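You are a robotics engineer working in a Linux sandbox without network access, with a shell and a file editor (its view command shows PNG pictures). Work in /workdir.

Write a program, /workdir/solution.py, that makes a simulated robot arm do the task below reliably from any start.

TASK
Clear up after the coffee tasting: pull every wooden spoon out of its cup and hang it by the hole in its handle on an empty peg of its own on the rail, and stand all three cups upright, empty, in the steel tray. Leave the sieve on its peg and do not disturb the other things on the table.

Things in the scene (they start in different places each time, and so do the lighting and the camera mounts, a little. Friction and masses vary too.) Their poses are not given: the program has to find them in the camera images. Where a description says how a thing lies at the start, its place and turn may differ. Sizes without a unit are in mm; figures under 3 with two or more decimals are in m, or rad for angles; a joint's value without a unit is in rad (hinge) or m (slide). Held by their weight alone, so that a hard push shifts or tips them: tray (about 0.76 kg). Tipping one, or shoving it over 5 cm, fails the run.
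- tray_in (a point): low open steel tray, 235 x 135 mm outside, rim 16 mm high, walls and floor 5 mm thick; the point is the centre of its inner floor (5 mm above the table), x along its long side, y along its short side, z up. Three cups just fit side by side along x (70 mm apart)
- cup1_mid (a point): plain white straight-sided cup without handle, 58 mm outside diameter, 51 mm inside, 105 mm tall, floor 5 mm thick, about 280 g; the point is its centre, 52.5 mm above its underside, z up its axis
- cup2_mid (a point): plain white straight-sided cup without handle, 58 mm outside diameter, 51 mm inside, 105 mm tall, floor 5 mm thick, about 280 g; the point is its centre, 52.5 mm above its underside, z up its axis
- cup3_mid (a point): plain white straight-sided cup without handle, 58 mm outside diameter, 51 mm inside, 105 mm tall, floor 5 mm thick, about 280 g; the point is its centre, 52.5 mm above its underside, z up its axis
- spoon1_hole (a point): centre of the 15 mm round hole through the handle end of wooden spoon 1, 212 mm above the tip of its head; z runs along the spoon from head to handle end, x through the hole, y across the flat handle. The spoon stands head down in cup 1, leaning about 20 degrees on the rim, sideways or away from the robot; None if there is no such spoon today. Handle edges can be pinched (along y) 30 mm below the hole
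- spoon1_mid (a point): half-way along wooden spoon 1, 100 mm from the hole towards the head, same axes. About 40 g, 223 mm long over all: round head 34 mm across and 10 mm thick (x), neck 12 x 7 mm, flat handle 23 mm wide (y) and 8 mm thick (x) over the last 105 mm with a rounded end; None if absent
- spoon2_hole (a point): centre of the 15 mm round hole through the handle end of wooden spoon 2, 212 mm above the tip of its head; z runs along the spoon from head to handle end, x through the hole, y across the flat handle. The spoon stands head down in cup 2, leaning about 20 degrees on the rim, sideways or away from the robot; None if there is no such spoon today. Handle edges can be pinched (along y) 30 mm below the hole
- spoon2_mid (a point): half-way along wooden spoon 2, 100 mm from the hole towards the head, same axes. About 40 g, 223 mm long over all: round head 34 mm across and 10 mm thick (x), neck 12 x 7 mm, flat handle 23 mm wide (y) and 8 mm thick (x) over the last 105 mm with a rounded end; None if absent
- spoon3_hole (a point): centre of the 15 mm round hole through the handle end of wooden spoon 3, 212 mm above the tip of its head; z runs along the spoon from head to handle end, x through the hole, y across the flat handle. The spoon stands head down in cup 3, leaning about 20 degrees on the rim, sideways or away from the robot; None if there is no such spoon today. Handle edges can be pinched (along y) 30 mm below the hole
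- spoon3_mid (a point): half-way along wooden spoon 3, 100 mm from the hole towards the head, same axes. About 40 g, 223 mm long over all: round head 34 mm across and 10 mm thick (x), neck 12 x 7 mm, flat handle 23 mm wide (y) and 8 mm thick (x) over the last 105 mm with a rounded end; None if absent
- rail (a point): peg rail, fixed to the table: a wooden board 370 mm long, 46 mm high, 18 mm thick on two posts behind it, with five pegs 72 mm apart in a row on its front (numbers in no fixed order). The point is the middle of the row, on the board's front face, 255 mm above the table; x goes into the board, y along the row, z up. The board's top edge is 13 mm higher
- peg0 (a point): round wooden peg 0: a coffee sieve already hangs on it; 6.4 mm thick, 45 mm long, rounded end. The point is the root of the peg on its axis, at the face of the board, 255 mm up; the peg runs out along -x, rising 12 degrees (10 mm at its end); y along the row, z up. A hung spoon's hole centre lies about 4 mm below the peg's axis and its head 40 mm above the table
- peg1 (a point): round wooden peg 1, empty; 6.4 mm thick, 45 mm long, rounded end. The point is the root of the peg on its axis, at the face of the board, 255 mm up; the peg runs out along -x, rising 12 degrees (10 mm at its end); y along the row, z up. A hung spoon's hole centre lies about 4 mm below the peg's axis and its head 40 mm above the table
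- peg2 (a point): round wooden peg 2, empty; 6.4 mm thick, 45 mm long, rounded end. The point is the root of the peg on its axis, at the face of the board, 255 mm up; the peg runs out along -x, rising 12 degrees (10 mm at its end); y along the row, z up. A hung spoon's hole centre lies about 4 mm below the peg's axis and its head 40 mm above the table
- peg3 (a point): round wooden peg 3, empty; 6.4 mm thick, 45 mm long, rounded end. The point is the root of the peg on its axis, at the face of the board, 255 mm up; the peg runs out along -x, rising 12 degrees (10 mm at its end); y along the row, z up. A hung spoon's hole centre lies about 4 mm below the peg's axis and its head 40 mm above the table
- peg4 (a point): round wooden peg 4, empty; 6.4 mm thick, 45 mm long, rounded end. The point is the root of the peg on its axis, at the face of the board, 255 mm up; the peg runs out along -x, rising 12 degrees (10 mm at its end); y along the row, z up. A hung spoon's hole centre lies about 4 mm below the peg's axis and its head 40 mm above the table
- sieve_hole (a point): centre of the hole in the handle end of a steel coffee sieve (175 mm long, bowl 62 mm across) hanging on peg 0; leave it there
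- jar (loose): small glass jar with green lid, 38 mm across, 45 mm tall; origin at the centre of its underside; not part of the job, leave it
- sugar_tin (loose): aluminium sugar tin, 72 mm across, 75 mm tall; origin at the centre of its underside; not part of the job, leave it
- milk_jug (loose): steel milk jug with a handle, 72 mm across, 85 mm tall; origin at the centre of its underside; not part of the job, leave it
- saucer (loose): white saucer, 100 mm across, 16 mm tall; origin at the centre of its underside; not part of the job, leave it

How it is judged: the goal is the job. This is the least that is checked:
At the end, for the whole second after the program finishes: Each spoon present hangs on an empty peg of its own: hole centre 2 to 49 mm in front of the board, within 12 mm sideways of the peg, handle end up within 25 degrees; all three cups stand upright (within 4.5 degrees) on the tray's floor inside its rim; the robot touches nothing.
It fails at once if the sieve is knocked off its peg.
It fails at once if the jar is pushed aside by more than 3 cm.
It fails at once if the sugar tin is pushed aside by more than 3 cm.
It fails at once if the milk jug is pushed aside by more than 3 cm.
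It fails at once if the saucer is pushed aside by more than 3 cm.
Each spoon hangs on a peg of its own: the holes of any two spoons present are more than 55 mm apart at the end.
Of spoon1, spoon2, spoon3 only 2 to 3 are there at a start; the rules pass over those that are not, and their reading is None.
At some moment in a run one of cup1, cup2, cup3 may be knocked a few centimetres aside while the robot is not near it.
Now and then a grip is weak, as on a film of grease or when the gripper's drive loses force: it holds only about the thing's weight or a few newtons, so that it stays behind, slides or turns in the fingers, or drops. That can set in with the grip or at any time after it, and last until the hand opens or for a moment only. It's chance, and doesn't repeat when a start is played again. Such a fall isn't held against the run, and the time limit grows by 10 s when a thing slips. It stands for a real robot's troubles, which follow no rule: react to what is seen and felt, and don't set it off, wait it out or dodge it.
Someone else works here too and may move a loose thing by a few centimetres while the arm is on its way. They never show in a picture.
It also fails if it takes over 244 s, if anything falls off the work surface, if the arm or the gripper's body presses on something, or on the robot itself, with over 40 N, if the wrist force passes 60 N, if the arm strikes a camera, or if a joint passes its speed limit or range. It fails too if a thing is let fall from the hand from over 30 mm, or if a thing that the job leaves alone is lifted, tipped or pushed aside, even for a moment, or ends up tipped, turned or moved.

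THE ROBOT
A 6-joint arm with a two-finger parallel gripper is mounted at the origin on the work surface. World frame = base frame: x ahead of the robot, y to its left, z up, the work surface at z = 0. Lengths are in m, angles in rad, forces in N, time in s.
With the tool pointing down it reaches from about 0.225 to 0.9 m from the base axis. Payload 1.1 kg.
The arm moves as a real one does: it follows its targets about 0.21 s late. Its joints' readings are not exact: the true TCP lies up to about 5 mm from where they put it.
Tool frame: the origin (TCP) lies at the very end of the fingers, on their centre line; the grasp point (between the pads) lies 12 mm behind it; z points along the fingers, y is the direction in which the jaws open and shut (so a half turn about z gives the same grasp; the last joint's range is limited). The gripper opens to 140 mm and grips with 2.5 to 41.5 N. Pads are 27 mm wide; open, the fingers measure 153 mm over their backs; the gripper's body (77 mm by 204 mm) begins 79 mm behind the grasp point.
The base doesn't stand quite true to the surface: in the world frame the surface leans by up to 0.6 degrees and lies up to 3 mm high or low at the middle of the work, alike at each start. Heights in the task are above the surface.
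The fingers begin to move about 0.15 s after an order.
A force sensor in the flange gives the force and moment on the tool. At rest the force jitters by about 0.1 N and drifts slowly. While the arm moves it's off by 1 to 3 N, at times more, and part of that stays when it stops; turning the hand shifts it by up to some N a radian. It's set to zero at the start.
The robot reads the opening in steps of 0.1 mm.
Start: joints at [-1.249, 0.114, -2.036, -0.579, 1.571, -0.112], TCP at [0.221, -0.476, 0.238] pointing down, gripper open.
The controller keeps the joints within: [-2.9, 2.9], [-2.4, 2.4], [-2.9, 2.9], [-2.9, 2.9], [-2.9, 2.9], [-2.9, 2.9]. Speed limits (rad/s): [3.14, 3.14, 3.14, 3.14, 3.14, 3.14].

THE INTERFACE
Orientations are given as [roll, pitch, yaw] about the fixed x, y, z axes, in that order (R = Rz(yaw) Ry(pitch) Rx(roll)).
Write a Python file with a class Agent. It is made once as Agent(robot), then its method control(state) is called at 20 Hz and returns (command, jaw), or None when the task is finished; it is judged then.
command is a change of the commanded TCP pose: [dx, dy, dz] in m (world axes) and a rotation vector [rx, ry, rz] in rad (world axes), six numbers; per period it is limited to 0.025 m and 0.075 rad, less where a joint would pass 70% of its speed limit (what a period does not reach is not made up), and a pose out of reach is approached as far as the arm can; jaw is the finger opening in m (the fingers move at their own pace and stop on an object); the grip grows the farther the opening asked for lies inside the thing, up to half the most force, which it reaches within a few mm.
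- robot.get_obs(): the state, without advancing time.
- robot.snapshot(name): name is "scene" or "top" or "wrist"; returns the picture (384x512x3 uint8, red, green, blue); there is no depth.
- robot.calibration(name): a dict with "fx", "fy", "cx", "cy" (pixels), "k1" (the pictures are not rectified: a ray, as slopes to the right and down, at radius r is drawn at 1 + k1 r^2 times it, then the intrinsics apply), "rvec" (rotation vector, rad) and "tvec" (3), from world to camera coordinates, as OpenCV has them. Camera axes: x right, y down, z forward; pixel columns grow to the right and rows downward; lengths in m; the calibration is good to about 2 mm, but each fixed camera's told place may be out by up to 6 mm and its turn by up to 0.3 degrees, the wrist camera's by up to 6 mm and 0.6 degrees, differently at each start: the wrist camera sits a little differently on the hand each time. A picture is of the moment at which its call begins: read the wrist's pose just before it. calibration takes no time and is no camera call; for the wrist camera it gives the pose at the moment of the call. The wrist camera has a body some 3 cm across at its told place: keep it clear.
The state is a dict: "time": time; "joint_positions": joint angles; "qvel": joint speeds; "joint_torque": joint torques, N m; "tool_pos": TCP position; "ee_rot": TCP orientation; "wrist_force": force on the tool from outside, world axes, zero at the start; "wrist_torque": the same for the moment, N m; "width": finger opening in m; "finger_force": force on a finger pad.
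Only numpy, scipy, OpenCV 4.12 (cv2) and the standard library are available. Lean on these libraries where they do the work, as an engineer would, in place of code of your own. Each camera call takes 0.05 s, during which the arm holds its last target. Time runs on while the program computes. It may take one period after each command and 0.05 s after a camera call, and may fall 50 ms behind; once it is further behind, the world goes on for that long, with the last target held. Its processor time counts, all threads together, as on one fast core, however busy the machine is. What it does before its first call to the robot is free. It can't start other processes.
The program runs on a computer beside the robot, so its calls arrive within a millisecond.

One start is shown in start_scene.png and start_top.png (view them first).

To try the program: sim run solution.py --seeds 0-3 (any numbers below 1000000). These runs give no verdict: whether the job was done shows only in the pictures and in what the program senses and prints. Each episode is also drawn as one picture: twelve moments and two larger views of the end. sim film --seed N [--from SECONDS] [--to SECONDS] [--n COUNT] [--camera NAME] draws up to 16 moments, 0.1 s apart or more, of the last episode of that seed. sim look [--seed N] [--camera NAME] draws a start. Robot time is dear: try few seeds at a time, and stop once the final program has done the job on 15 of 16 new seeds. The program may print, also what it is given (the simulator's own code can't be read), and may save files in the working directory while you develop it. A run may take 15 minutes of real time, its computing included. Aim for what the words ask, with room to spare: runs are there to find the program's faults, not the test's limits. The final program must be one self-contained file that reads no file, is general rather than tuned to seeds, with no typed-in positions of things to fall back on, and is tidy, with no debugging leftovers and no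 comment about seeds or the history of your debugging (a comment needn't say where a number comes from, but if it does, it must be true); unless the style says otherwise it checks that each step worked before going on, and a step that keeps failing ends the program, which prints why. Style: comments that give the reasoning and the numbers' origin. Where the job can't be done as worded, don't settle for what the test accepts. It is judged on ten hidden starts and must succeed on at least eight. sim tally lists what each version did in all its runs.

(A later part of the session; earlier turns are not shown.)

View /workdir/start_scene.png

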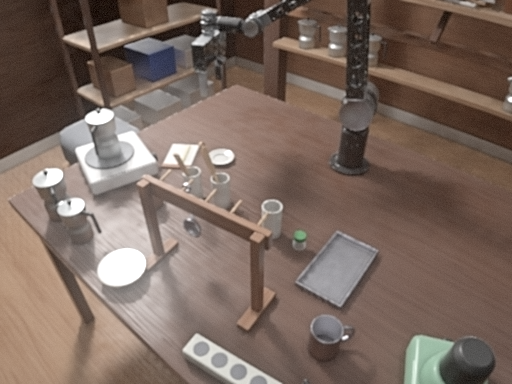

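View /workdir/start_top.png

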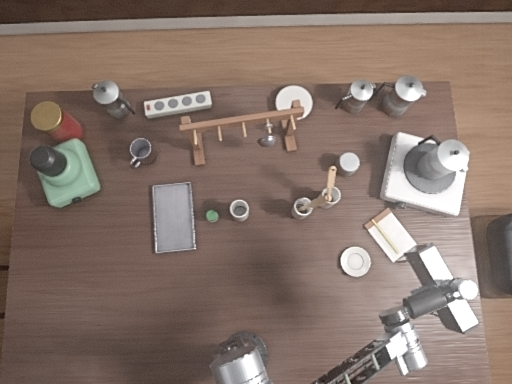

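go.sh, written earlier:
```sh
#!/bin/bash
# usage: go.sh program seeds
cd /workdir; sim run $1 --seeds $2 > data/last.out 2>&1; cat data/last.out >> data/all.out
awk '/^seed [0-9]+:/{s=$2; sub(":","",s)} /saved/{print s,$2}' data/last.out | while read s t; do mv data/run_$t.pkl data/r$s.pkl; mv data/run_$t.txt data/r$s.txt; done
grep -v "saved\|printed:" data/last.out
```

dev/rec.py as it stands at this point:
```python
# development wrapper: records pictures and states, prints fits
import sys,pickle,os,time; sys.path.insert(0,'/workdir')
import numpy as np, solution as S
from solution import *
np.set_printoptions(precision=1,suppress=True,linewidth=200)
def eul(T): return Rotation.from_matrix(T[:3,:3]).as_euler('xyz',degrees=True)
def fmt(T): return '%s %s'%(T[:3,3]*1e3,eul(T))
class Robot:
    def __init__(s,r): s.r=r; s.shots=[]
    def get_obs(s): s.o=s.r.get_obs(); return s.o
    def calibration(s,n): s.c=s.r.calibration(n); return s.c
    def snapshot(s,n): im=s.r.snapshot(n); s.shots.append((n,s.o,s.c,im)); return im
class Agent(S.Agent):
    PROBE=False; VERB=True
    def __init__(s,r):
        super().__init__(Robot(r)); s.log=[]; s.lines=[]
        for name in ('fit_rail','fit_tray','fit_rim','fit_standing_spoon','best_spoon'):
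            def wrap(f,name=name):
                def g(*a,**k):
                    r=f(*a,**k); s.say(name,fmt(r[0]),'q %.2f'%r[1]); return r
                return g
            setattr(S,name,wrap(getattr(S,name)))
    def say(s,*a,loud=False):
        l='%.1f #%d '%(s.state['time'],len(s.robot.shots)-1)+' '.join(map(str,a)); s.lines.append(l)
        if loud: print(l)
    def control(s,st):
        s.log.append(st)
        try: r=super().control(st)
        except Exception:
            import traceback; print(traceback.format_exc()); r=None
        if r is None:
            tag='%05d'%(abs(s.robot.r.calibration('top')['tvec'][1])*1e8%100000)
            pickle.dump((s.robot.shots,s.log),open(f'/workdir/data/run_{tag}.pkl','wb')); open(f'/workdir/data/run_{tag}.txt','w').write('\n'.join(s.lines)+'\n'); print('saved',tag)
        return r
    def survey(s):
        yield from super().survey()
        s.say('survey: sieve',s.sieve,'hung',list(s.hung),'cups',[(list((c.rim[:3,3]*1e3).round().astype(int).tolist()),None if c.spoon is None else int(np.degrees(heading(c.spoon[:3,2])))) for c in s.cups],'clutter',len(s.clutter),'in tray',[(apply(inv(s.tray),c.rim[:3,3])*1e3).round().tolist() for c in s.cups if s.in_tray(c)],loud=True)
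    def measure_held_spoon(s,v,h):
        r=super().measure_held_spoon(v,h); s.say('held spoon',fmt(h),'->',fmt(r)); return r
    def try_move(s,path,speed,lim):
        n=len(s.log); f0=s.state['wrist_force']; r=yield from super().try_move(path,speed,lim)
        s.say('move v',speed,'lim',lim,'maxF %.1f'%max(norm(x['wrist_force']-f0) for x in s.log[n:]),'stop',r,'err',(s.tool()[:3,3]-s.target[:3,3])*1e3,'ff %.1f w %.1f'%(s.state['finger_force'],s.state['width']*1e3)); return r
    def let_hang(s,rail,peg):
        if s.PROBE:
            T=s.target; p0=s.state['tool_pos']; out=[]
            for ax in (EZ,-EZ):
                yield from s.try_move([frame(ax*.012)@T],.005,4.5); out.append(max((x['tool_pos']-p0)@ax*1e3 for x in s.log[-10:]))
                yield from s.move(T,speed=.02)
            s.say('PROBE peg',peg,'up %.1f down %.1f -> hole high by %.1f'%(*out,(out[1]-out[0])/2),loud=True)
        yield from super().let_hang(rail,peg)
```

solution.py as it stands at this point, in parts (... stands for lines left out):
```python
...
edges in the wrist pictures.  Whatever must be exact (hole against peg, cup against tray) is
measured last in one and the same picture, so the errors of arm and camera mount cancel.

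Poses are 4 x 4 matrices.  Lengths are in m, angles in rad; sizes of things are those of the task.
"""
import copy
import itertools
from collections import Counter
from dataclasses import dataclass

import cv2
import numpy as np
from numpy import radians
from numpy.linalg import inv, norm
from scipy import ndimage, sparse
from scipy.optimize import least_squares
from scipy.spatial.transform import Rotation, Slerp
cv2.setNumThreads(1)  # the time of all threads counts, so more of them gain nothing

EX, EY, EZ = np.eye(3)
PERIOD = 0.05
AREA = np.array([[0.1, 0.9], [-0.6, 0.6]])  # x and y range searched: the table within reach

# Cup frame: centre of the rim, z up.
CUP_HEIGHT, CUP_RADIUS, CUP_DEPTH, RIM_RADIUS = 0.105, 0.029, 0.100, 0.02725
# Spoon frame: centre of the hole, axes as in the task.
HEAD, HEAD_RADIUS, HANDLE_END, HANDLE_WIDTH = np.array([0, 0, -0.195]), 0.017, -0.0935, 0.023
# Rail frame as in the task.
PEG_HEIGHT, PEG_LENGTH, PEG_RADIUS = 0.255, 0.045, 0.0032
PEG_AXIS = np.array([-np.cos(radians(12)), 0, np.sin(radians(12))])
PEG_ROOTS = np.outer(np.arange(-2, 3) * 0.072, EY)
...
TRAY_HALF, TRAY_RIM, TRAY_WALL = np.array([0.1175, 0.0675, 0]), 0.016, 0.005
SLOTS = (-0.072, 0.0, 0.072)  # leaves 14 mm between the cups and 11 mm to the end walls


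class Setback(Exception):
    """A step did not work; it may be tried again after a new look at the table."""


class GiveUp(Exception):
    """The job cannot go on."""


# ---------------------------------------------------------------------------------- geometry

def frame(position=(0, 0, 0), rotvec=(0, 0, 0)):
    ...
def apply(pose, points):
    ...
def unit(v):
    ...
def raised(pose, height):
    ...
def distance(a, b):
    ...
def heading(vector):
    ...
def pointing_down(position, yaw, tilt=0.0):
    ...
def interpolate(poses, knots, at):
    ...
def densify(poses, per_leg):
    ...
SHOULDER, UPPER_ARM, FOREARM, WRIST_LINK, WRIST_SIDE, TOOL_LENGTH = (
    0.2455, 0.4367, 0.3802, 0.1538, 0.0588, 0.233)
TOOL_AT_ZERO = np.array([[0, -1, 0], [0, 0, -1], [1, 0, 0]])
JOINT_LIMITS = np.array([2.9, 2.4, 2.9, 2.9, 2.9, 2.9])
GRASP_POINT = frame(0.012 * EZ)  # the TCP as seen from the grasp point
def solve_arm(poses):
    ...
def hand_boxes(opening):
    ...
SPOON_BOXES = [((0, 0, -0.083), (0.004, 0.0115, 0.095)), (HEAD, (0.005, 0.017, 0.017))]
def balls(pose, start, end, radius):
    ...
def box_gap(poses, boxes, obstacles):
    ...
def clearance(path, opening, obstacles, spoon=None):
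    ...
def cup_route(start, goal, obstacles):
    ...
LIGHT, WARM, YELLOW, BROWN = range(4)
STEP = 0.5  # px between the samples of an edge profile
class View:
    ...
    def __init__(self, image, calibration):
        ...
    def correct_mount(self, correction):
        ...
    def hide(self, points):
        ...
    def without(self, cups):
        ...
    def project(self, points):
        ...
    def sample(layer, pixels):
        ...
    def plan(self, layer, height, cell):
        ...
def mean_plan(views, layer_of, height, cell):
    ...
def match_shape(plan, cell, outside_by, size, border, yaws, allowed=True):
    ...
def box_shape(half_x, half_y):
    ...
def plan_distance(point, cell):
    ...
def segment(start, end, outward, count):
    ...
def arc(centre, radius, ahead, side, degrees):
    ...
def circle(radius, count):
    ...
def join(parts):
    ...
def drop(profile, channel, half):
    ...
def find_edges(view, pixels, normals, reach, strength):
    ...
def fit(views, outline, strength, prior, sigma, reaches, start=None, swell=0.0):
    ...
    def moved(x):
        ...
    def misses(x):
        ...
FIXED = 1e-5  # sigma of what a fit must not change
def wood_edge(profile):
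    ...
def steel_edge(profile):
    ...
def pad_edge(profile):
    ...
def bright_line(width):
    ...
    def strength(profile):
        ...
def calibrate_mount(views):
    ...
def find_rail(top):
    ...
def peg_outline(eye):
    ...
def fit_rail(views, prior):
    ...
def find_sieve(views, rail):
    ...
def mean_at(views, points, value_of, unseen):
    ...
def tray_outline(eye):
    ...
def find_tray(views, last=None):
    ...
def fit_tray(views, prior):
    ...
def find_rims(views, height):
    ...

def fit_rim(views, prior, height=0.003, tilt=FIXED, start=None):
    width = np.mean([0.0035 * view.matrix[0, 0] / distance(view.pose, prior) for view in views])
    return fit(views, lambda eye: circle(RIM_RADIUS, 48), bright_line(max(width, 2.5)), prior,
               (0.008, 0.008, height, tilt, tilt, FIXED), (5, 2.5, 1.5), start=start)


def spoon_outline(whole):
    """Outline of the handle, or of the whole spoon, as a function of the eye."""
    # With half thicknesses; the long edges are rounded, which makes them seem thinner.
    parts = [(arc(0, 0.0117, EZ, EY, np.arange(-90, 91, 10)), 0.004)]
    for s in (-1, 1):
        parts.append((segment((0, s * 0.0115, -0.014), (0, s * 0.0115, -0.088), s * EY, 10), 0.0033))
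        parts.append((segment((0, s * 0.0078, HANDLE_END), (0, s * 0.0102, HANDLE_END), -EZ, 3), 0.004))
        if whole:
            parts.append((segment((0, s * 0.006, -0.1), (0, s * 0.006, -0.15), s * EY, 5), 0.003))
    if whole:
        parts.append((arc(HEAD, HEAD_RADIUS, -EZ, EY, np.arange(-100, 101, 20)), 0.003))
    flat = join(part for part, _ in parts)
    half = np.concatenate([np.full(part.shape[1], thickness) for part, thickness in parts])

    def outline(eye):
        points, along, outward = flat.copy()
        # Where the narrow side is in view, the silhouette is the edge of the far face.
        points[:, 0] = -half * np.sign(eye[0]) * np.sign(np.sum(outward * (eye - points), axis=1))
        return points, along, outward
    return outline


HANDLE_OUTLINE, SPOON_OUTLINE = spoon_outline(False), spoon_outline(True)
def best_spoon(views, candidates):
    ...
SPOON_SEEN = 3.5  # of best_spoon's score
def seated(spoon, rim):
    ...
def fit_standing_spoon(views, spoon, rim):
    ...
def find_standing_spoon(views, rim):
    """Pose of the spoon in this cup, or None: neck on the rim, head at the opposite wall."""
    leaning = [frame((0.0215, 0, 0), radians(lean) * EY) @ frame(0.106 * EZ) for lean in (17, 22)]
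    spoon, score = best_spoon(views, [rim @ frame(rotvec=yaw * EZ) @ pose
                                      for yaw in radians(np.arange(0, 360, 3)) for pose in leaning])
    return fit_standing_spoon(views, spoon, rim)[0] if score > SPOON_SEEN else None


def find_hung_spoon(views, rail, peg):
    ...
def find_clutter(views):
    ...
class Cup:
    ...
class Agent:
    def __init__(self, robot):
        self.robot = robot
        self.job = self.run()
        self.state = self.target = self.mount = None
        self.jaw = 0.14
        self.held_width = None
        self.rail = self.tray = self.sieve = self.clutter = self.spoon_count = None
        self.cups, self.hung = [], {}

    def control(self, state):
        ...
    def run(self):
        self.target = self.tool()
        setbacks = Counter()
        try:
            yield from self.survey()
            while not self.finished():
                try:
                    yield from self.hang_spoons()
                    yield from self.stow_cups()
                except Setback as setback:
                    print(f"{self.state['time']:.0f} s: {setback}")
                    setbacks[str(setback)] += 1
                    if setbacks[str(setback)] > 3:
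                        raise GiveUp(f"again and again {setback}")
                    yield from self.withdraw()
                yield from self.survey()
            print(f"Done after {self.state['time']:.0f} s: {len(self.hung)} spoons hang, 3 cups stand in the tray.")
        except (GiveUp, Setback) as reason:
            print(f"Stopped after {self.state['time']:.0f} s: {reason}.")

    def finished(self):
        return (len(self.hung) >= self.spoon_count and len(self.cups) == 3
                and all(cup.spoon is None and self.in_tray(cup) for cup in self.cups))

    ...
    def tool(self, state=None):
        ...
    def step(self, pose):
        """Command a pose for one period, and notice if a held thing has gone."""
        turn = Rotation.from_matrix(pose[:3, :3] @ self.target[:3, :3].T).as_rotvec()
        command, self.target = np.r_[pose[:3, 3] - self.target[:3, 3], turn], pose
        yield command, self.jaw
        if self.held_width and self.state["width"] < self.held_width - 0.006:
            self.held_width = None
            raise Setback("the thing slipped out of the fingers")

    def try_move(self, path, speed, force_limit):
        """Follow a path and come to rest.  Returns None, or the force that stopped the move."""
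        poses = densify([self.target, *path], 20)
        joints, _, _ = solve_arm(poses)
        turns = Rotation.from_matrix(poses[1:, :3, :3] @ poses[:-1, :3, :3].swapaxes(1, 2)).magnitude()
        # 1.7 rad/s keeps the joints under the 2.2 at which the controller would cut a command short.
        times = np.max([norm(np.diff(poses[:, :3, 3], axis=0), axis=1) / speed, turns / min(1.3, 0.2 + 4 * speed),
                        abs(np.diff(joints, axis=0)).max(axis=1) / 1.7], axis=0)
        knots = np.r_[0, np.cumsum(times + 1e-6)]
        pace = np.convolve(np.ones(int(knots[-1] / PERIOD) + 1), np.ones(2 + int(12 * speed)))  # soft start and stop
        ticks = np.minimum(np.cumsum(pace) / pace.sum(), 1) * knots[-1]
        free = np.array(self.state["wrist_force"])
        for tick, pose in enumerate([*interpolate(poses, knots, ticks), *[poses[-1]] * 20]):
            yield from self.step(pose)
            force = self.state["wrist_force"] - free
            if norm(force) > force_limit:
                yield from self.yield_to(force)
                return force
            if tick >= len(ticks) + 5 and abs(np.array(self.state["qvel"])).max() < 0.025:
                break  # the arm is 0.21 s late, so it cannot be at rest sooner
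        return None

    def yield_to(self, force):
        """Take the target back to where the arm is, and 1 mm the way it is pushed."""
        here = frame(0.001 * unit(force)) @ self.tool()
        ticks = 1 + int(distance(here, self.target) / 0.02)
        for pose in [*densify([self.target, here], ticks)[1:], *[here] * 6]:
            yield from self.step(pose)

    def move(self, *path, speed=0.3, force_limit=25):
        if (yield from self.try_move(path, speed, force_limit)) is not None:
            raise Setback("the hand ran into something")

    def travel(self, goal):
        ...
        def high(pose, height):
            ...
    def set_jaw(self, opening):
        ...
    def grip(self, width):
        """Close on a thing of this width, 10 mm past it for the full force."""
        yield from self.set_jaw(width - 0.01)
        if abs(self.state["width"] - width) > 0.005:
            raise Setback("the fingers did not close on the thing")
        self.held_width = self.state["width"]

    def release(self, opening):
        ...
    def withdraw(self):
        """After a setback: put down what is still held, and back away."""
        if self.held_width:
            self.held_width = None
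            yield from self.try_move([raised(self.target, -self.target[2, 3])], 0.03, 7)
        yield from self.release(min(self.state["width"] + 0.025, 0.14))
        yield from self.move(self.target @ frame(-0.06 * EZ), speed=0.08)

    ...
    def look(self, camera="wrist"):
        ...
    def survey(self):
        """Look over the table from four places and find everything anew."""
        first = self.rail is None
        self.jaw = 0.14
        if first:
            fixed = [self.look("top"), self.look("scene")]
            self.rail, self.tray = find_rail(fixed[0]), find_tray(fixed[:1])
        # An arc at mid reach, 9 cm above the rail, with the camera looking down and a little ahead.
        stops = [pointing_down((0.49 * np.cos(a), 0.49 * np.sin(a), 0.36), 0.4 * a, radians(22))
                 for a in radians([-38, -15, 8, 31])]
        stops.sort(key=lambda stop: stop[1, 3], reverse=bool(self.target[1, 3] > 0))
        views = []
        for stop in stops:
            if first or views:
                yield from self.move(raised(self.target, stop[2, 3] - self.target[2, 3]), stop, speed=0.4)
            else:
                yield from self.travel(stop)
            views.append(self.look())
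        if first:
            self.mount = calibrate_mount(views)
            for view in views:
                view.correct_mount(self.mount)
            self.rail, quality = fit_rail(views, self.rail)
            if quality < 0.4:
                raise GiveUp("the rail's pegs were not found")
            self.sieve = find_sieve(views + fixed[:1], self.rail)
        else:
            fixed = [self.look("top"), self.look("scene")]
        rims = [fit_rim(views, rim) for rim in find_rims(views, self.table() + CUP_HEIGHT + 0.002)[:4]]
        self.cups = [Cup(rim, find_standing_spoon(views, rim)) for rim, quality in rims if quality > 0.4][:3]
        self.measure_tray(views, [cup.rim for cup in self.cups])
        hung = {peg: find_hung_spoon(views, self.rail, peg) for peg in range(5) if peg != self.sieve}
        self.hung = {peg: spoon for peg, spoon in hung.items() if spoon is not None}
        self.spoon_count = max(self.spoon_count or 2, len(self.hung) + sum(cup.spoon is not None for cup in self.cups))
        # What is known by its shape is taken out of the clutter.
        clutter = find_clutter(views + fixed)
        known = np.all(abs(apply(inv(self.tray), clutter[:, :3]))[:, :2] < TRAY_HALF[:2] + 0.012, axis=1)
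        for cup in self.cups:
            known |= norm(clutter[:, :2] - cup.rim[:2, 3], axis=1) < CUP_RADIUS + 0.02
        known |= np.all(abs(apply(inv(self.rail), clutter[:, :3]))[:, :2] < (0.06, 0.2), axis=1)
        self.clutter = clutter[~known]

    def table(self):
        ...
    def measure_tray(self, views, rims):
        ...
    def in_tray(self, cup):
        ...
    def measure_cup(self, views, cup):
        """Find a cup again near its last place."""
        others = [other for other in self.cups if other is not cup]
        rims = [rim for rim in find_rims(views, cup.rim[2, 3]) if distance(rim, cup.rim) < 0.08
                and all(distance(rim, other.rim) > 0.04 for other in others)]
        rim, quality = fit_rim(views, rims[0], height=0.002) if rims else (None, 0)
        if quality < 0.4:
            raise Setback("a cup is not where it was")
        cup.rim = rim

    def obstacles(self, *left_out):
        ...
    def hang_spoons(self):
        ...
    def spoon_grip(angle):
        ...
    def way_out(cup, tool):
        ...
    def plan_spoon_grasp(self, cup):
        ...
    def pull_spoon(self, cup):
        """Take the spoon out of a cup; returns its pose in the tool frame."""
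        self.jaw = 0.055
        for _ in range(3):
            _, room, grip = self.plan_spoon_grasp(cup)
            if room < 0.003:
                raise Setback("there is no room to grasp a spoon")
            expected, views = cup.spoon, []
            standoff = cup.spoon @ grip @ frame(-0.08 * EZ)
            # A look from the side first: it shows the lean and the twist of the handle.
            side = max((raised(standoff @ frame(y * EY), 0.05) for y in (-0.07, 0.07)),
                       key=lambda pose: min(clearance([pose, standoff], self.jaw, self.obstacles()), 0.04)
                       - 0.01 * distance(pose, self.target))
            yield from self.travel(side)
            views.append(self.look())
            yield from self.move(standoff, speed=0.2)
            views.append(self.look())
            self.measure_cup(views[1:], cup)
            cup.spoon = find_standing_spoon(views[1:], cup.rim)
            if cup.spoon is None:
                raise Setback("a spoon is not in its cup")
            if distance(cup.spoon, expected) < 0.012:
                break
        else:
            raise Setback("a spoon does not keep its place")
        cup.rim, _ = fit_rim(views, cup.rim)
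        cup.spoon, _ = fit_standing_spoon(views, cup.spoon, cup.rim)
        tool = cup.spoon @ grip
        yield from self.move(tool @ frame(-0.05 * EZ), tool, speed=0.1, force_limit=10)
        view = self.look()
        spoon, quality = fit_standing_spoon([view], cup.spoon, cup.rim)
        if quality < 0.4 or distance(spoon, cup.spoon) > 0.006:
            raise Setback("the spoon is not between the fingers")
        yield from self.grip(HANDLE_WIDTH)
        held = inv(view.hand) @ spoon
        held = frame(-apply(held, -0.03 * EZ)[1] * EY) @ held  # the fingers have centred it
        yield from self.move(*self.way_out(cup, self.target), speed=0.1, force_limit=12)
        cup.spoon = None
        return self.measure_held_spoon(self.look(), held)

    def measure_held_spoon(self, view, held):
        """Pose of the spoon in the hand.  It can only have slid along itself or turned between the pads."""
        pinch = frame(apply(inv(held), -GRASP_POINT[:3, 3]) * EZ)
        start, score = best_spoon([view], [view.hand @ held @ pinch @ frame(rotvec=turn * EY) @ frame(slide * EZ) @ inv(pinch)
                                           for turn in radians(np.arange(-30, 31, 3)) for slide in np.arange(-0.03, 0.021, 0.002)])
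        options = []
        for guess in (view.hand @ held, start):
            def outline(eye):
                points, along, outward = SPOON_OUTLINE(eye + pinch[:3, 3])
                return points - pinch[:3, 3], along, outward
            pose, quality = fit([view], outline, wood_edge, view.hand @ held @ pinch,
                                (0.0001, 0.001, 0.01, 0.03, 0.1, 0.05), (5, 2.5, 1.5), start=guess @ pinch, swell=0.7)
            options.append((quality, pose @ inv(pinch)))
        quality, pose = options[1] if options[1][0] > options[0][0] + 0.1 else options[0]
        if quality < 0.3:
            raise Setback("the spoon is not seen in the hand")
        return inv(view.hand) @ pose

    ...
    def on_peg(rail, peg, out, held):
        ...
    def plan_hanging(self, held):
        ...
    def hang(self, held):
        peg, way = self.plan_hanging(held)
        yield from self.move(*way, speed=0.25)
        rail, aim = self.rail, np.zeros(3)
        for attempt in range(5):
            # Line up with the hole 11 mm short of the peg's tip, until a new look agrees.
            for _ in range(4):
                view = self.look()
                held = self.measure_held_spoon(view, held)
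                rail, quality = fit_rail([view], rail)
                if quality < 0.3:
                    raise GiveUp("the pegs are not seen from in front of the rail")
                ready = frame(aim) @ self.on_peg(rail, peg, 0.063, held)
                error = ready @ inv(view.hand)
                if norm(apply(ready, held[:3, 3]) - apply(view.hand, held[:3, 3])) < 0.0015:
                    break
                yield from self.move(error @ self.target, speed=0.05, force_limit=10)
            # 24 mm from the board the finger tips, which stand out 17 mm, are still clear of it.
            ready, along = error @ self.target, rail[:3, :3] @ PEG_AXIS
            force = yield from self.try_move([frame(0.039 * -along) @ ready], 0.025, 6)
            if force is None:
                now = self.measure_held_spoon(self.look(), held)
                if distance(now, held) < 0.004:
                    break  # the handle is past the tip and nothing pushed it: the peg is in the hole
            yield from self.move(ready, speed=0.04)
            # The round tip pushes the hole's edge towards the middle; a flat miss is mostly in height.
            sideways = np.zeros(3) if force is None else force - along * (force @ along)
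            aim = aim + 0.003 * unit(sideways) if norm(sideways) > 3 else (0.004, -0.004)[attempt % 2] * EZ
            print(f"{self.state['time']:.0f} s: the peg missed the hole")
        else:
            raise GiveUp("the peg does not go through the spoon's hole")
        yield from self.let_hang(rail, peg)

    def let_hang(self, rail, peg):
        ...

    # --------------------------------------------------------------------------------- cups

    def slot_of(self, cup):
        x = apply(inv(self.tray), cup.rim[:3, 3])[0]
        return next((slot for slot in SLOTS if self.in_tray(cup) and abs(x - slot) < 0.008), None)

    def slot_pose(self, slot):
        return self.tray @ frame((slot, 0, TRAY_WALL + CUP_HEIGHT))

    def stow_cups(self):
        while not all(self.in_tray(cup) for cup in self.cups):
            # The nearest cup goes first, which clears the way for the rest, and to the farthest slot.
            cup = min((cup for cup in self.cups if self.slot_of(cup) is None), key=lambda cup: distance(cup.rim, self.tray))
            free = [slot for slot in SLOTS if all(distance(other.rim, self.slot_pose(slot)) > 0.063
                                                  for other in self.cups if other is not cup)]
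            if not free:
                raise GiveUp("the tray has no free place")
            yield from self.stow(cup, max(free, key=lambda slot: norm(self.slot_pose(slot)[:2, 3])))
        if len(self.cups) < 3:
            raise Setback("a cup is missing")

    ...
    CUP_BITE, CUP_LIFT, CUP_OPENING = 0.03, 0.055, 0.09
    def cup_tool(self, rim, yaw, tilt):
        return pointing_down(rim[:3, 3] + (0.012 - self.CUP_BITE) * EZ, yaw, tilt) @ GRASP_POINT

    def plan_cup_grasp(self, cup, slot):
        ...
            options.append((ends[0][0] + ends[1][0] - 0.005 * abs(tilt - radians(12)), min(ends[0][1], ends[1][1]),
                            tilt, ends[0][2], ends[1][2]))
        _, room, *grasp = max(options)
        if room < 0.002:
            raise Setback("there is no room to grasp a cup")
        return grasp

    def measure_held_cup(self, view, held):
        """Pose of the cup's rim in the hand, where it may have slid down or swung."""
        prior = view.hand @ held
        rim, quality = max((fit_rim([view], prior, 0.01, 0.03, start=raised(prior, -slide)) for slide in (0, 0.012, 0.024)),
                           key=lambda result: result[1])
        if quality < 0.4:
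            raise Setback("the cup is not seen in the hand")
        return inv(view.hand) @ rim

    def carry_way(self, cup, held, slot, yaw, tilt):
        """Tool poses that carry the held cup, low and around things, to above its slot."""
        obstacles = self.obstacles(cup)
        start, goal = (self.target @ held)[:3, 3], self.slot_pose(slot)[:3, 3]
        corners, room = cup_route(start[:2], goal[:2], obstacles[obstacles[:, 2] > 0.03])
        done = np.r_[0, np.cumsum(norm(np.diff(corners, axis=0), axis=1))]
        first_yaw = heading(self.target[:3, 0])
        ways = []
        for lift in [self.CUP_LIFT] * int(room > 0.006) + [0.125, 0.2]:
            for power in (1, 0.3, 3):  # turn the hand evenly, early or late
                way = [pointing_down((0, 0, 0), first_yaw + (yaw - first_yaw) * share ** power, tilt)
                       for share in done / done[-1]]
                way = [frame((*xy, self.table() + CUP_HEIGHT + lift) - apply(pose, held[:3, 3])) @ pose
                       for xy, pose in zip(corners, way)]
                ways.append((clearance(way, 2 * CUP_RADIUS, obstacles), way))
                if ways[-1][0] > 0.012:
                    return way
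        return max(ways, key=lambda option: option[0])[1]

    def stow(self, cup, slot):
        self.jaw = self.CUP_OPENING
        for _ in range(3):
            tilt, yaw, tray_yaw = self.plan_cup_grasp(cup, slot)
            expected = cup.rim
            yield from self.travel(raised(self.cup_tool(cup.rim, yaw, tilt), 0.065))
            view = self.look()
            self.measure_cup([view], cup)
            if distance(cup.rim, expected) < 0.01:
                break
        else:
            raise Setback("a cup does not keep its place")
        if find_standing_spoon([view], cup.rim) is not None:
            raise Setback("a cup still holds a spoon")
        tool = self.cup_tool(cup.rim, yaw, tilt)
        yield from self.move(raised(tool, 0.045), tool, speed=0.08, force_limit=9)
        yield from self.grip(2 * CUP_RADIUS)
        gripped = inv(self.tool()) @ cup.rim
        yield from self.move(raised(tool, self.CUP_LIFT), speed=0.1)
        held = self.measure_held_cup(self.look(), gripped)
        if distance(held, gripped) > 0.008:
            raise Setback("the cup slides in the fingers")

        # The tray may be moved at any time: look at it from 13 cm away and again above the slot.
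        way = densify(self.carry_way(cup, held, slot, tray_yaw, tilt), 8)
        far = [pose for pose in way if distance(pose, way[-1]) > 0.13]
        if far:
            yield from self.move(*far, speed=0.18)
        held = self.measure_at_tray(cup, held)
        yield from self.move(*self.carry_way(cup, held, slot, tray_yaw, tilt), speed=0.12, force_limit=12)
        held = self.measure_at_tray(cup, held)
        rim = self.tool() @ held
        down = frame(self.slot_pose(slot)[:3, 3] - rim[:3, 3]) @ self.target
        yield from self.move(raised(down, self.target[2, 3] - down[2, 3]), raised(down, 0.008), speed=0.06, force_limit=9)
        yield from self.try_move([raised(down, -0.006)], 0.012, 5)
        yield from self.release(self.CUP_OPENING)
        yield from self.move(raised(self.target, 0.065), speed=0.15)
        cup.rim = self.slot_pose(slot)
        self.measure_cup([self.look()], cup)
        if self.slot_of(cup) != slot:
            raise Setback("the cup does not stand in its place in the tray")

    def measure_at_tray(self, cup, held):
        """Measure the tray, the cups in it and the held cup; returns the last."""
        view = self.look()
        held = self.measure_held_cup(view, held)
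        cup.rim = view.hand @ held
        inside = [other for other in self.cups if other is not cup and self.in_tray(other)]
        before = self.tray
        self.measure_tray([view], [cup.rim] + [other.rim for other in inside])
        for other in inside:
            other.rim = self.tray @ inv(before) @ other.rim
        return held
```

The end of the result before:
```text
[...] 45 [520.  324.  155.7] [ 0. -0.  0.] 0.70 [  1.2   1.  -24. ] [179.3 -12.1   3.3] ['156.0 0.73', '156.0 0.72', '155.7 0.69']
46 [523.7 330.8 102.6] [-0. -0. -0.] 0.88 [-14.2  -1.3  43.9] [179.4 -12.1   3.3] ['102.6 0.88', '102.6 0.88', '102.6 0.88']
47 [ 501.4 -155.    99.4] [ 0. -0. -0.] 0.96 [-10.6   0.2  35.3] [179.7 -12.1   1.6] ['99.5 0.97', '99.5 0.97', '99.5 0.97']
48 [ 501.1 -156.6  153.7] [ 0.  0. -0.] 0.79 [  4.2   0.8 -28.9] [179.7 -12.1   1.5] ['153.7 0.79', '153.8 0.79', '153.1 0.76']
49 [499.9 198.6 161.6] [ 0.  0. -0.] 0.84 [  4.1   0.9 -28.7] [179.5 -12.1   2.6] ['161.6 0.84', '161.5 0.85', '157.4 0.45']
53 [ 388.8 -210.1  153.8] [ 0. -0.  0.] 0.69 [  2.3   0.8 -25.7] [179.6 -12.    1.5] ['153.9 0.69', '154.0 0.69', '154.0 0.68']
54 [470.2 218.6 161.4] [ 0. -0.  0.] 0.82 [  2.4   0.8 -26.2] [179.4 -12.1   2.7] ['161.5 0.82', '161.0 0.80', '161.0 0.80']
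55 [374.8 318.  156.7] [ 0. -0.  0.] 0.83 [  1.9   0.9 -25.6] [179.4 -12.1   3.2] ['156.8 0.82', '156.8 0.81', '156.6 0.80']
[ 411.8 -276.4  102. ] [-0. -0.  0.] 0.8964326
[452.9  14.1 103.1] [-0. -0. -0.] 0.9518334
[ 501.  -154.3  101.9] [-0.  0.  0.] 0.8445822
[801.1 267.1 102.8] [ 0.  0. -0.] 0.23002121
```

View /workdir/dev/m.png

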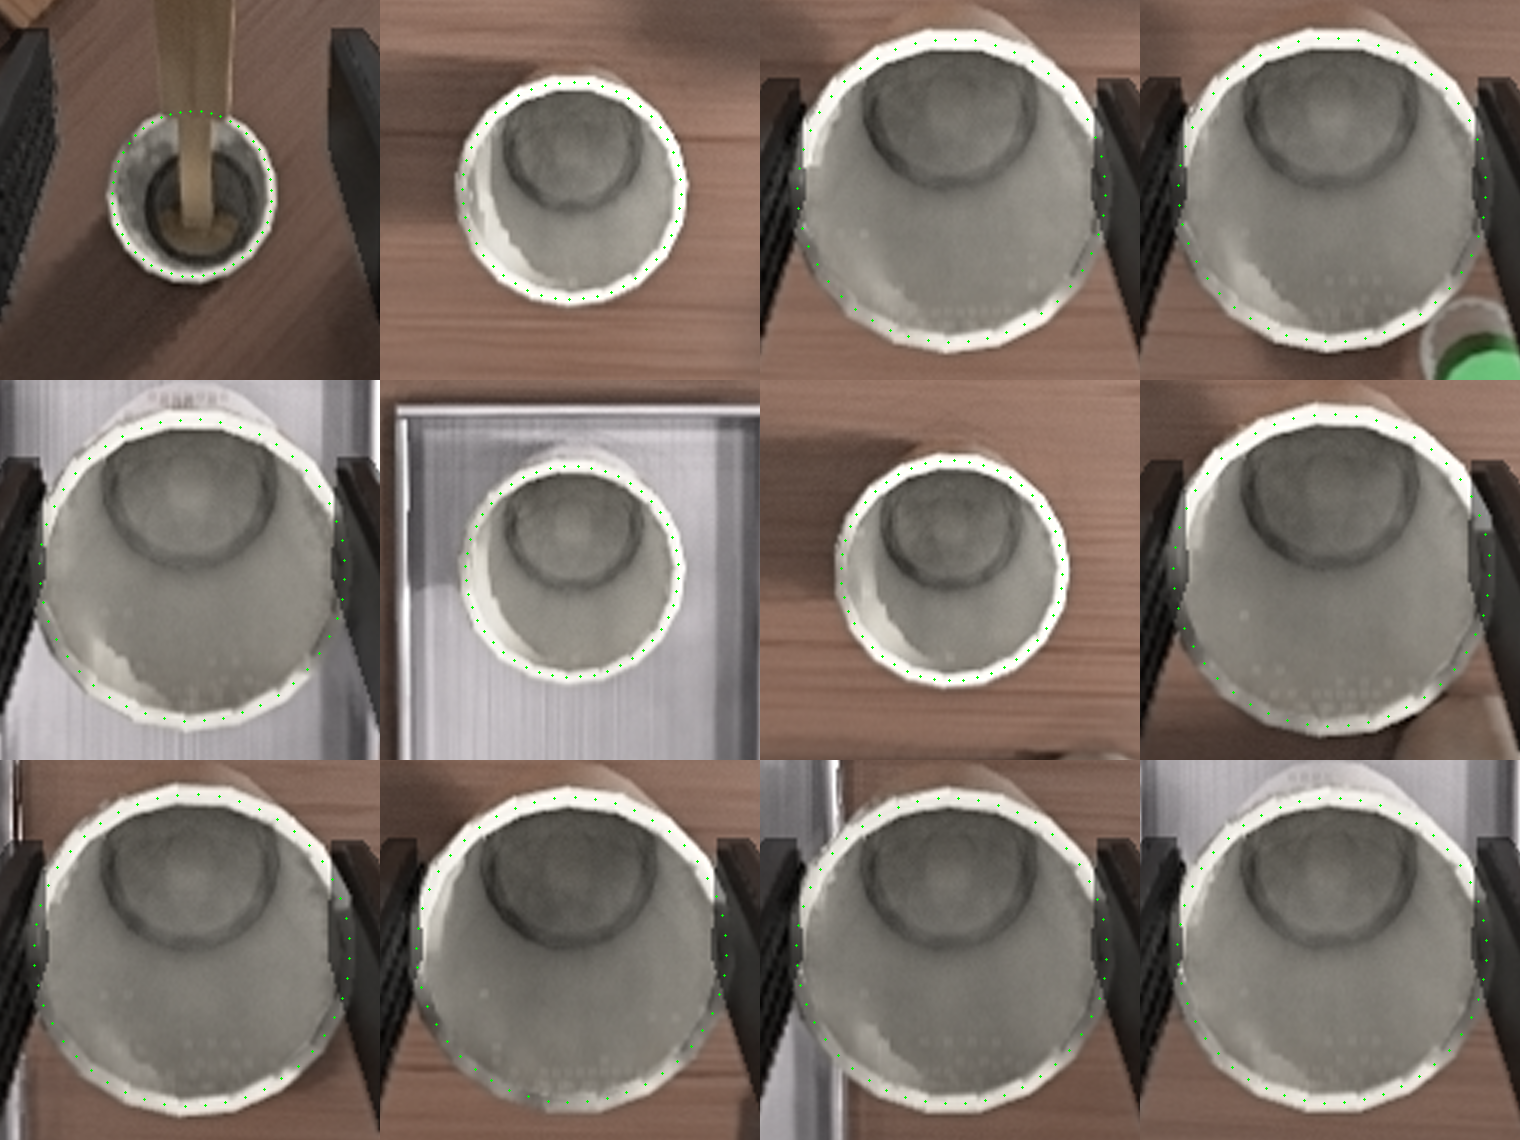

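```bash
cd /workdir; cat > dev/ed.py <<'E'
class Ed:
    def __init__(s,f='/workdir/solution.py'): s.f=f; s.s=open(f).read()
    def rep(s,a,b):
        assert s.s.count(a)==1,(a,s.s.count(a)); s.s=s.s.replace(a,b)
    def between(s,a,b,new):
        assert s.s.count(a)==1,(a,s.s.count(a)); i=s.s.index(a); j=s.s.index(b,i+1) if b else len(s.s); s.s=s.s[:i]+new+s.s[j:]
    def save(s): open(s.f,'w').write(s.s)
E
cd dev; python3 - <<'E'
from ed import Ed
e=Ed(); rep=e.rep
rep("from collections import Counter\n","")
rep("CUP_HEIGHT, CUP_RADIUS, CUP_DEPTH, RIM_RADIUS = 0.105, 0.029, 0.100, 0.02725","CUP_HEIGHT, CUP_RADIUS, CUP_DEPTH = 0.105, 0.029, 0.100\nRIM_RADIUS = 0.0269  # middle of the rim, as it measures in the pictures")
rep('''class GiveUp(''','''class Slip(Setback):
    """The grip has gone weak, or the thing has moved in the fingers or left them."""


class GiveUp(''')
rep("        self.held_width = None\n        self.rail =","        self.held_width, self.mind_force = None, False\n        self.rail =")
e.between("        setbacks = Counter()","            print(f\"Done",'''        best = in_vain = 0
        try:
            yield from self.survey()
            while not self.finished():
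                try:
                    yield from self.hang_spoons()
                    yield from self.stow_cups()
                except Setback as setback:
                    print(f"{self.state['time']:.0f} s: {setback}")
                    yield from self.withdraw()
                yield from self.survey()
                done = len(self.hung) + sum(self.slot_of(cup) is not None for cup in self.cups)
                best, in_vain = max(best, done), 0 if done > best else in_vain + 1
                if in_vain > 4:
                    raise GiveUp("five tries in a row have brought no progress")
''')
rep("all(cup.spoon is None and self.in_tray(cup) for cup in self.cups))","all(cup.spoon is None and self.slot_of(cup) is not None for cup in self.cups))")
rep('''and notice if a held thing has gone."""''','''and watch the grip."""''')
rep('''            raise Setback("the thing slipped out of the fingers")
''','''            raise Slip("the thing slipped out of the fingers")
        if self.held_width and self.mind_force and self.state["finger_force"] < 8:  # a sound grip has 20 N
            self.mind_force = False
            raise Slip("the grip has gone weak")
''')
rep('''        self.held_width = self.state["width"]
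''','''        self.held_width, self.mind_force = self.state["width"], True
''')
rep('''    def yield_to(self, force):
        """Take the target back to where the arm is, and 1 mm the way it is pushed."""
        here = frame(0.001 * unit(force)) @ self.tool()
        ticks = 1 + int(distance(here, self.target) / 0.02)
        for pose in [*densify([self.target, here], ticks)[1:], *[here] * 6]:
            yield from self.step(pose)
''','''    def halt(self, shift=(0, 0, 0)):
        """Take the target back to where the arm is."""
        here = frame(shift) @ self.tool()
        for pose in densify([self.target, here], 2 + int(distance(here, self.target) / 0.015))[1:]:
            yield from self.step(pose)

    def wait(self, seconds):
        for _ in range(round(seconds / PERIOD)):
            yield from self.step(self.target)
''')
rep("yield from self.yield_to(force)\n","yield from self.halt(0.001 * unit(force))\n                yield from self.wait(0.3)\n")
e.between('''        """After a setback: put''',"        yield from self.release(min(",'''        """After a setback: open the fingers and back away."""
''')
rep('''        rims = [fit_rim(views, rim) for rim in find_rims(views, self.table() + CUP_HEIGHT + 0.002)[:4]]
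        self.cups = [Cup(rim, find_standing_spoon(views, rim)) for rim, quality in rims if quality > 0.4][:3]
''','''        self.cups = [Cup(rim, find_standing_spoon(views, rim)) for rim in find_cups(views, self.table())]
''')
rep('''def spoon_outline(whole):''','''def lean(rim):
    return np.arccos(min(rim[2, 2], 1))


def find_cups(views, table):
    """Rim poses of the standing cups.  One that has come down on the tray's rim leans by 11 degrees."""
    rims = []
    for rough in find_rims(views, table + CUP_HEIGHT + 0.002)[:5]:
        rim, quality = fit_rim(views, rough)
        leaning, leaning_quality = fit_rim(views, rim, tilt=0.08)
        if lean(leaning) > radians(7):
            rim, quality = leaning, leaning_quality
        if quality > 0.45:
            rims.append(rim)
    return rims[:3]


def spoon_outline(whole):''')
rep("radians(lean) * EY) @ frame(0.106 * EZ) for lean in (17, 22)]","angle * EY) @ frame(0.106 * EZ) for angle in radians([17, 22])]")
rep("fit_rim(views, rims[0], height=0.002) if rims","fit_rim(views, frame(rims[0][:3, 3] - cup.rim[:3, 3]) @ cup.rim, 0.002) if rims")
rep('''        spoon, quality = fit_standing_spoon([view], cup.spoon, cup.rim)
        if quality''','''        # From so near the spoon's place across the line of sight is exact; height and lean stay as found.
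        spoon, quality = fit([view], HANDLE_OUTLINE, wood_edge, cup.spoon, (0.003, 0.003, FIXED, 0.01, 0.003, 0.05),
                             (6, 3, 1.5), swell=0.7)
        if quality''')
e.between("        yield from self.move(*self.way_out(cup, self.target), speed","    def measure_held_spoon",'''        now = held
        try:
            yield from self.move(*self.way_out(cup, tool), speed=0.1, force_limit=12)
            now = self.measure_held_spoon(self.look(), held)
            if distance(now, held) > 0.004:
                raise Slip("the spoon slides in the fingers")
        except Setback:
            if self.held_width:
                yield from self.put_back(cup, tool, now)
            raise
        cup.spoon, self.mind_force = None, False  # from here on the peg is the nearest safe place
        return now

    def put_back(self, cup, tool, held):
        """Lower a spoon into its cup again, towards the tool pose in which it was taken."""
        self.held_width = None
        yield from self.halt()
        way = [tool]
        if self.target[2, 3] > tool[2, 3] + 0.04:
            centred = frame((*(cup.rim[:3, 3] - apply(self.target @ held, HEAD))[:2], 0)) @ self.target
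            way = [centred, raised(centred, tool[2, 3] + 0.04 - centred[2, 3]), tool]
        yield from self.try_move(way, 0.05, 5)

''')
rep('''            for _ in range(4):
                view = self.look()
''','''            for _ in range(4):
                yield from self.wait(0.15)  # the arm creeps the last mm
                view = self.look()
''')
rep('''        yield from self.move(*way, speed=0.25)
        rail, aim''','''        yield from self.move(*way, speed=0.25)
        rail, aim''')
rep('''                error = ready @ inv(view.hand)
                if norm(apply(ready, held[:3, 3]) - apply(view.hand, held[:3, 3])) < 0.0015:
                    break
                yield from self.move(error @ self.target, speed=0.05, force_limit=10)
''','''                if distance(ready @ held, view.hand @ held) < 0.002:
                    break
                yield from self.move(ready, speed=0.05, force_limit=10)
''')
rep('''            ready, along = error @ self.target, rail[:3, :3] @ PEG_AXIS
            force = yield from self.try_move([frame(0.039 * -along) @ ready], 0.025, 6)''','''            along = rail[:3, :3] @ PEG_AXIS
            force = yield from self.try_move([frame(-d * along) @ ready for d in (0.004, 0.039)], 0.025, 6)''')
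e.between("        x = apply(inv(self.tray), cup.rim[:3, 3])[0]","    def slot_pose",'''        """The slot in which a cup stands upright, or None."""
        x, y, _ = apply(inv(self.tray), cup.rim[:3, 3])
        return next((slot for slot in SLOTS if abs(x - slot) < 0.009 and abs(y) < 0.02 and lean(cup.rim) < 0.01), None)

''')
rep("while not all(self.in_tray(cup) for cup in self.cups):","while waiting := [cup for cup in self.cups if self.slot_of(cup) is None]:")
rep("min((cup for cup in self.cups if self.slot_of(cup) is None), key","min(waiting, key")
rep('''        return pointing_down(rim[:3, 3] + (0.012 - self.CUP_BITE) * EZ, yaw, tilt) @ GRASP_POINT''','''        return rim @ pointing_down((0.012 - self.CUP_BITE) * EZ, yaw - heading(rim[:3, 0]), tilt) @ GRASP_POINT''')
e.between("        gripped = inv(self.tool()) @ cup.rim","        yield from self.release(self.CUP_OPENING)",'''        self.held_cup = inv(self.tool()) @ cup.rim
        try:
            yield from self.move(raised(tool, self.CUP_LIFT), speed=0.1)
            self.check_held_cup(cup)
            # The tray may be moved at any time: look at it from 13 cm away and again above the slot.
            way = densify(self.carry_way(cup, slot, tray_yaw, tilt), 8)
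            if far := [pose for pose in way if distance(pose, way[-1]) > 0.13]:
                yield from self.move(*far, speed=0.18)
            self.measure_at_tray(cup)
            yield from self.move(*self.carry_way(cup, slot, tray_yaw, tilt), speed=0.12, force_limit=12)
            self.measure_at_tray(cup)
        except Setback:
            yield from self.abandon_cup(cup)
            raise
        yield from self.lower_cup(self.slot_pose(slot)[:3, 3])
''')
rep("        yield from self.release(self.CUP_OPENING)\n        yield from self.move(raised(self.target, 0.065)","        yield from self.release(self.CUP_OPENING)\n        yield from self.move(raised(self.target, 0.065)")
e.between("    def measure_at_tray(",None,'''    def lower_cup(self, place):
        """Bring the held cup's rim to a place, and press on gently until the cup stands."""
        self.mind_force = False
        down = frame(place - (self.target @ self.held_cup)[:3, 3]) @ self.target
        above = raised(down, max(self.target[2, 3] - down[2, 3], 0.006))
        if (yield from self.try_move([above, raised(down, 0.006)], 0.06, 9)) is None:
            yield from self.try_move([raised(down, -0.007)], 0.012, 6)

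    def abandon_cup(self, cup):
        """Stop, and stand a cup that is still held on the nearest level place, clear of the tray's rim."""
        self.mind_force, held, self.held_width = False, self.held_width, None
        yield from self.halt()
        if not held:
            return
        here = (self.target @ self.held_cup)[:3, 3]
        places = here + np.array(list(itertools.product(*[np.arange(-0.08, 0.081, 0.005)] * 2, [0])))
        obstacles = self.obstacles(cup)
        room = np.min(norm(places[:, None, :2] - obstacles[:, :2], axis=2) - obstacles[:, 3], axis=1)
        outside = box_shape(*TRAY_HALF[:2])(*apply(inv(self.tray), places).T[:2])
        blocked = (room < CUP_RADIUS + 0.003) | (abs(outside) < CUP_RADIUS + 0.01)
        best = np.argmin(norm(places - here, axis=1) + blocked)
        floor = self.table() + TRAY_WALL * (outside[best] < 0)
        yield from self.lower_cup(np.r_[places[best, :2], floor + CUP_HEIGHT])

    def measure_at_tray(self, cup):
        """Check the held cup and measure the tray; the cups in it go where it goes."""
        view = self.check_held_cup(cup)
        inside = [other for other in self.cups if other is not cup and self.in_tray(other)]
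        before = self.tray
        self.measure_tray([view], [cup.rim] + [other.rim for other in inside])
        for other in inside:
            other.rim = frame(apply(self.tray @ inv(before), other.rim[:3, 3]))
''')
e.between("    def measure_held_cup(",'''        """Tool poses that carry''','''    def check_held_cup(self, cup):
        """Measure the cup in the hand, where it may have slid down; returns the view."""
        view = self.look()
        expected = view.hand @ self.held_cup
        cup.rim, quality = max((fit_rim([view], expected, 0.01, start=raised(expected, -slide)) for slide in (0, 0.012, 0.024)),
                               key=lambda result: result[1])
        if quality < 0.4:
            raise Slip("the cup is not seen in the hand")
        self.held_cup = inv(view.hand) @ cup.rim
        if distance(cup.rim, expected) > 0.009:
            raise Slip("the cup slides in the fingers")
        return view

    def carry_way(self, cup, slot, yaw, tilt):
''')
rep("start, goal = (self.target @ held)[:3, 3]","start, goal = (self.target @ self.held_cup)[:3, 3]")
rep("apply(pose, held[:3, 3])) @ pose","apply(pose, self.held_cup[:3, 3])) @ pose")
rep("        self.held_width, self.mind_force = None, False\n","        self.held_width, self.held_cup, self.mind_force = None, None, False\n")
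e.save()
e=Ed('rec.py')
e.rep("        s.log.append(st)\n","""        s.log.append(st)
        if len(s.log)>1 and s.jaw<st['width']-.004 and s.log[-2]['finger_force']>15 and st['finger_force']<=15: s.say('FORCE DROP %.1f s after grip, z %.0f'%(st['time']-s.tg,st['tool_pos'][2]*1e3),loud=True)
        if len(s.log)>1 and s.log[-2]['finger_force']==0 and st['finger_force']>0: s.tg=st['time']
""")
e.save()
E
cd ..; time dev/go.sh dev/recp.py 0-2,4
```

```text
seed 0: ran (40.43 s, 1.78 s of it while the program computed)
  peaks (forces smoothed over 0.04 s; joint_speed as a share of its limit): {'wrist_N': 7.91, 'joint_speed': 0.53}
    6.2 #5 survey: sieve 3 hung [] cups [([480, -127, 103], None), ([489, -322, 101], 69), ([524, 34, 103], 75)] clutter 839 in tray []
    20 s: the peg missed the hole
    25 s: the peg missed the hole
    30 s: the peg missed the hole
    35 s: the peg missed the hole
    39 s: the peg missed the hole
    Stopped after 39 s: the peg does not go through the spoon's hole.
seed 1: ran (128.68 s, 6.28 s of it while the program computed)
  peaks (forces smoothed over 0.04 s; joint_speed as a share of its limit): {'wrist_N': 7.53, 'joint_speed': 0.52}; upsets: ['cup2 knocked at 35.9 s']
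    6.2 #5 survey: sieve 1 hung [] cups [([493, -10, 103], 64), ([397, -228, 103], -1), ([511, -278, 103], 8)] clutter 877 in tray []
    23.8 #12 PROBE peg 0 up 4.4 down 4.7 -> hole high by 0.1
    43.3 #20 PROBE peg 3 up 4.3 down 4.8 -> hole high by 0.3
    45 s: there is no room to grasp a spoon
    52.3 #27 survey: sieve 1 hung [0, 3] cups [([398, -228, 103], None), ([466, 29, 103], 58), ([511, -279, 102], None)] clutter 869 in tray []
    69.9 #34 PROBE peg 2 up 3.1 down 5.9 -> hole high by 1.4
    85 s: the tray was not recognised
    92.0 #45 survey: sieve 1 hung [0, 2, 3] cups [([398, -228, 103], None), ([511, -279, 102], None), ([510, 284, 107], None)] clutter 874 in tray [[70.0, -1.0, 108.0]]
    126.8 #61 survey: sieve 1 hung [0, 2, 3] cups [([510, 284, 107], None), ([370, 269, 109], None), ([442, 277, 106], None)] clutter 879 in tray [[70.0, -1.0, 108.0], [-71.0, -0.0, 110.0], [2.0, 0.0, 106.0]]
    Done after 127 s: 3 spoons hang, 3 cups stand in the tray.
seed 2: ran (97.01 s, 5.91 s of it while the program computed)
  peaks (forces smoothed over 0.04 s; joint_speed as a share of its limit): {'wrist_N': 8.02, 'joint_speed': 0.4}; upsets: ['cup3 knocked at 48.5 s', 'tray was moved 19 mm at 50.6 s']
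    6.2 #5 survey: sieve 1 hung [] cups [([472, -388, 102], 11), ([496, -37, 102], None), ([449, -181, 103], -32)] clutter 864 in tray []
    25.2 #12 PROBE peg 3 up 3.5 down 5.5 -> hole high by 1.0
    42.6 #20 PROBE peg 0 up 4.5 down 4.6 -> hole high by 0.1
    95.2 #43 survey: sieve 1 hung [0, 3] cups [([576, 241, 107], None), ([633, 248, 107], None), ([514, 234, 107], None)] clutter 881 in tray [[26.0, -2.0, 107.0], [84.0, -3.0, 107.0], [-36.0, -1.0, 107.0]]
    Stopped after 95 s: the tray has no free place.
seed 4: ran (75.83 s, 4.18 s of it while the program computed)
  peaks (forces smoothed over 0.04 s; joint_speed as a share of its limit): {'wrist_N': 8.53, 'joint_speed': 0.53}
    6.2 #5 survey: sieve 0 hung [] cups [([441, -185, 103], 53), ([407, -318, 103], -65), ([420, 16, 103], None)] clutter 875 in tray []
    23.6 #12 PROBE peg 1 up 4.0 down 5.1 -> hole high by 0.6
    30.5 #16 FORCE DROP 0.3 s after grip, z 167
    34 s: the spoon slides in the fingers
    41.1 #23 survey: sieve 0 hung [1] cups [([408, -318, 103], None), ([441, -185, 102], None), ([420, 16, 103], None)] clutter 878 in tray []
    41 s: a spoon is missing
    47.6 #29 survey: sieve 0 hung [1] cups [([408, -318, 103], None), ([441, -185, 102], None), ([420, 15, 103], None)] clutter 893 in tray []
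    48 s: a spoon is missing
    54.1 #35 survey: sieve 0 hung [1] cups [([408, -318, 103], None), ([441, -185, 102], None), ([420, 16, 103], None)] clutter 875 in tray []
    54 s: a spoon is missing
    60.5 #41 survey: sieve 0 hung [1] cups [([408, -318, 103], None), ([441, -185, 102], None), ([420, 15, 103], None)] clutter 888 in tray []
    61 s: a spoon is missing
    67.2 #47 survey: sieve 0 hung [1] cups [([408, -318, 103], None), ([441, -185, 102], None), ([420, 16, 103], None)] clutter 865 in tray []
    67 s: a spoon is missing
    73.7 #53 survey: sieve 0 hung [1] cups [([408, -318, 103], None), ([441, -185, 102], None), ([420, 15, 103], None)] clutter 891 in tray []
    Stopped after 74 s: five tries in a row have brought no progress.
seed 0 drawn, picture: /workdir/pics/film_25_0.png
seed 1 drawn, picture: /workdir/pics/film_25_1.png
seed 2 drawn, picture: /workdir/pics/film_25_2.png
seed 4 drawn, picture: /workdir/pics/film_25_4.png
4 run

real	3m18.388s
user	0m0.074s
sys	0m0.029s
```

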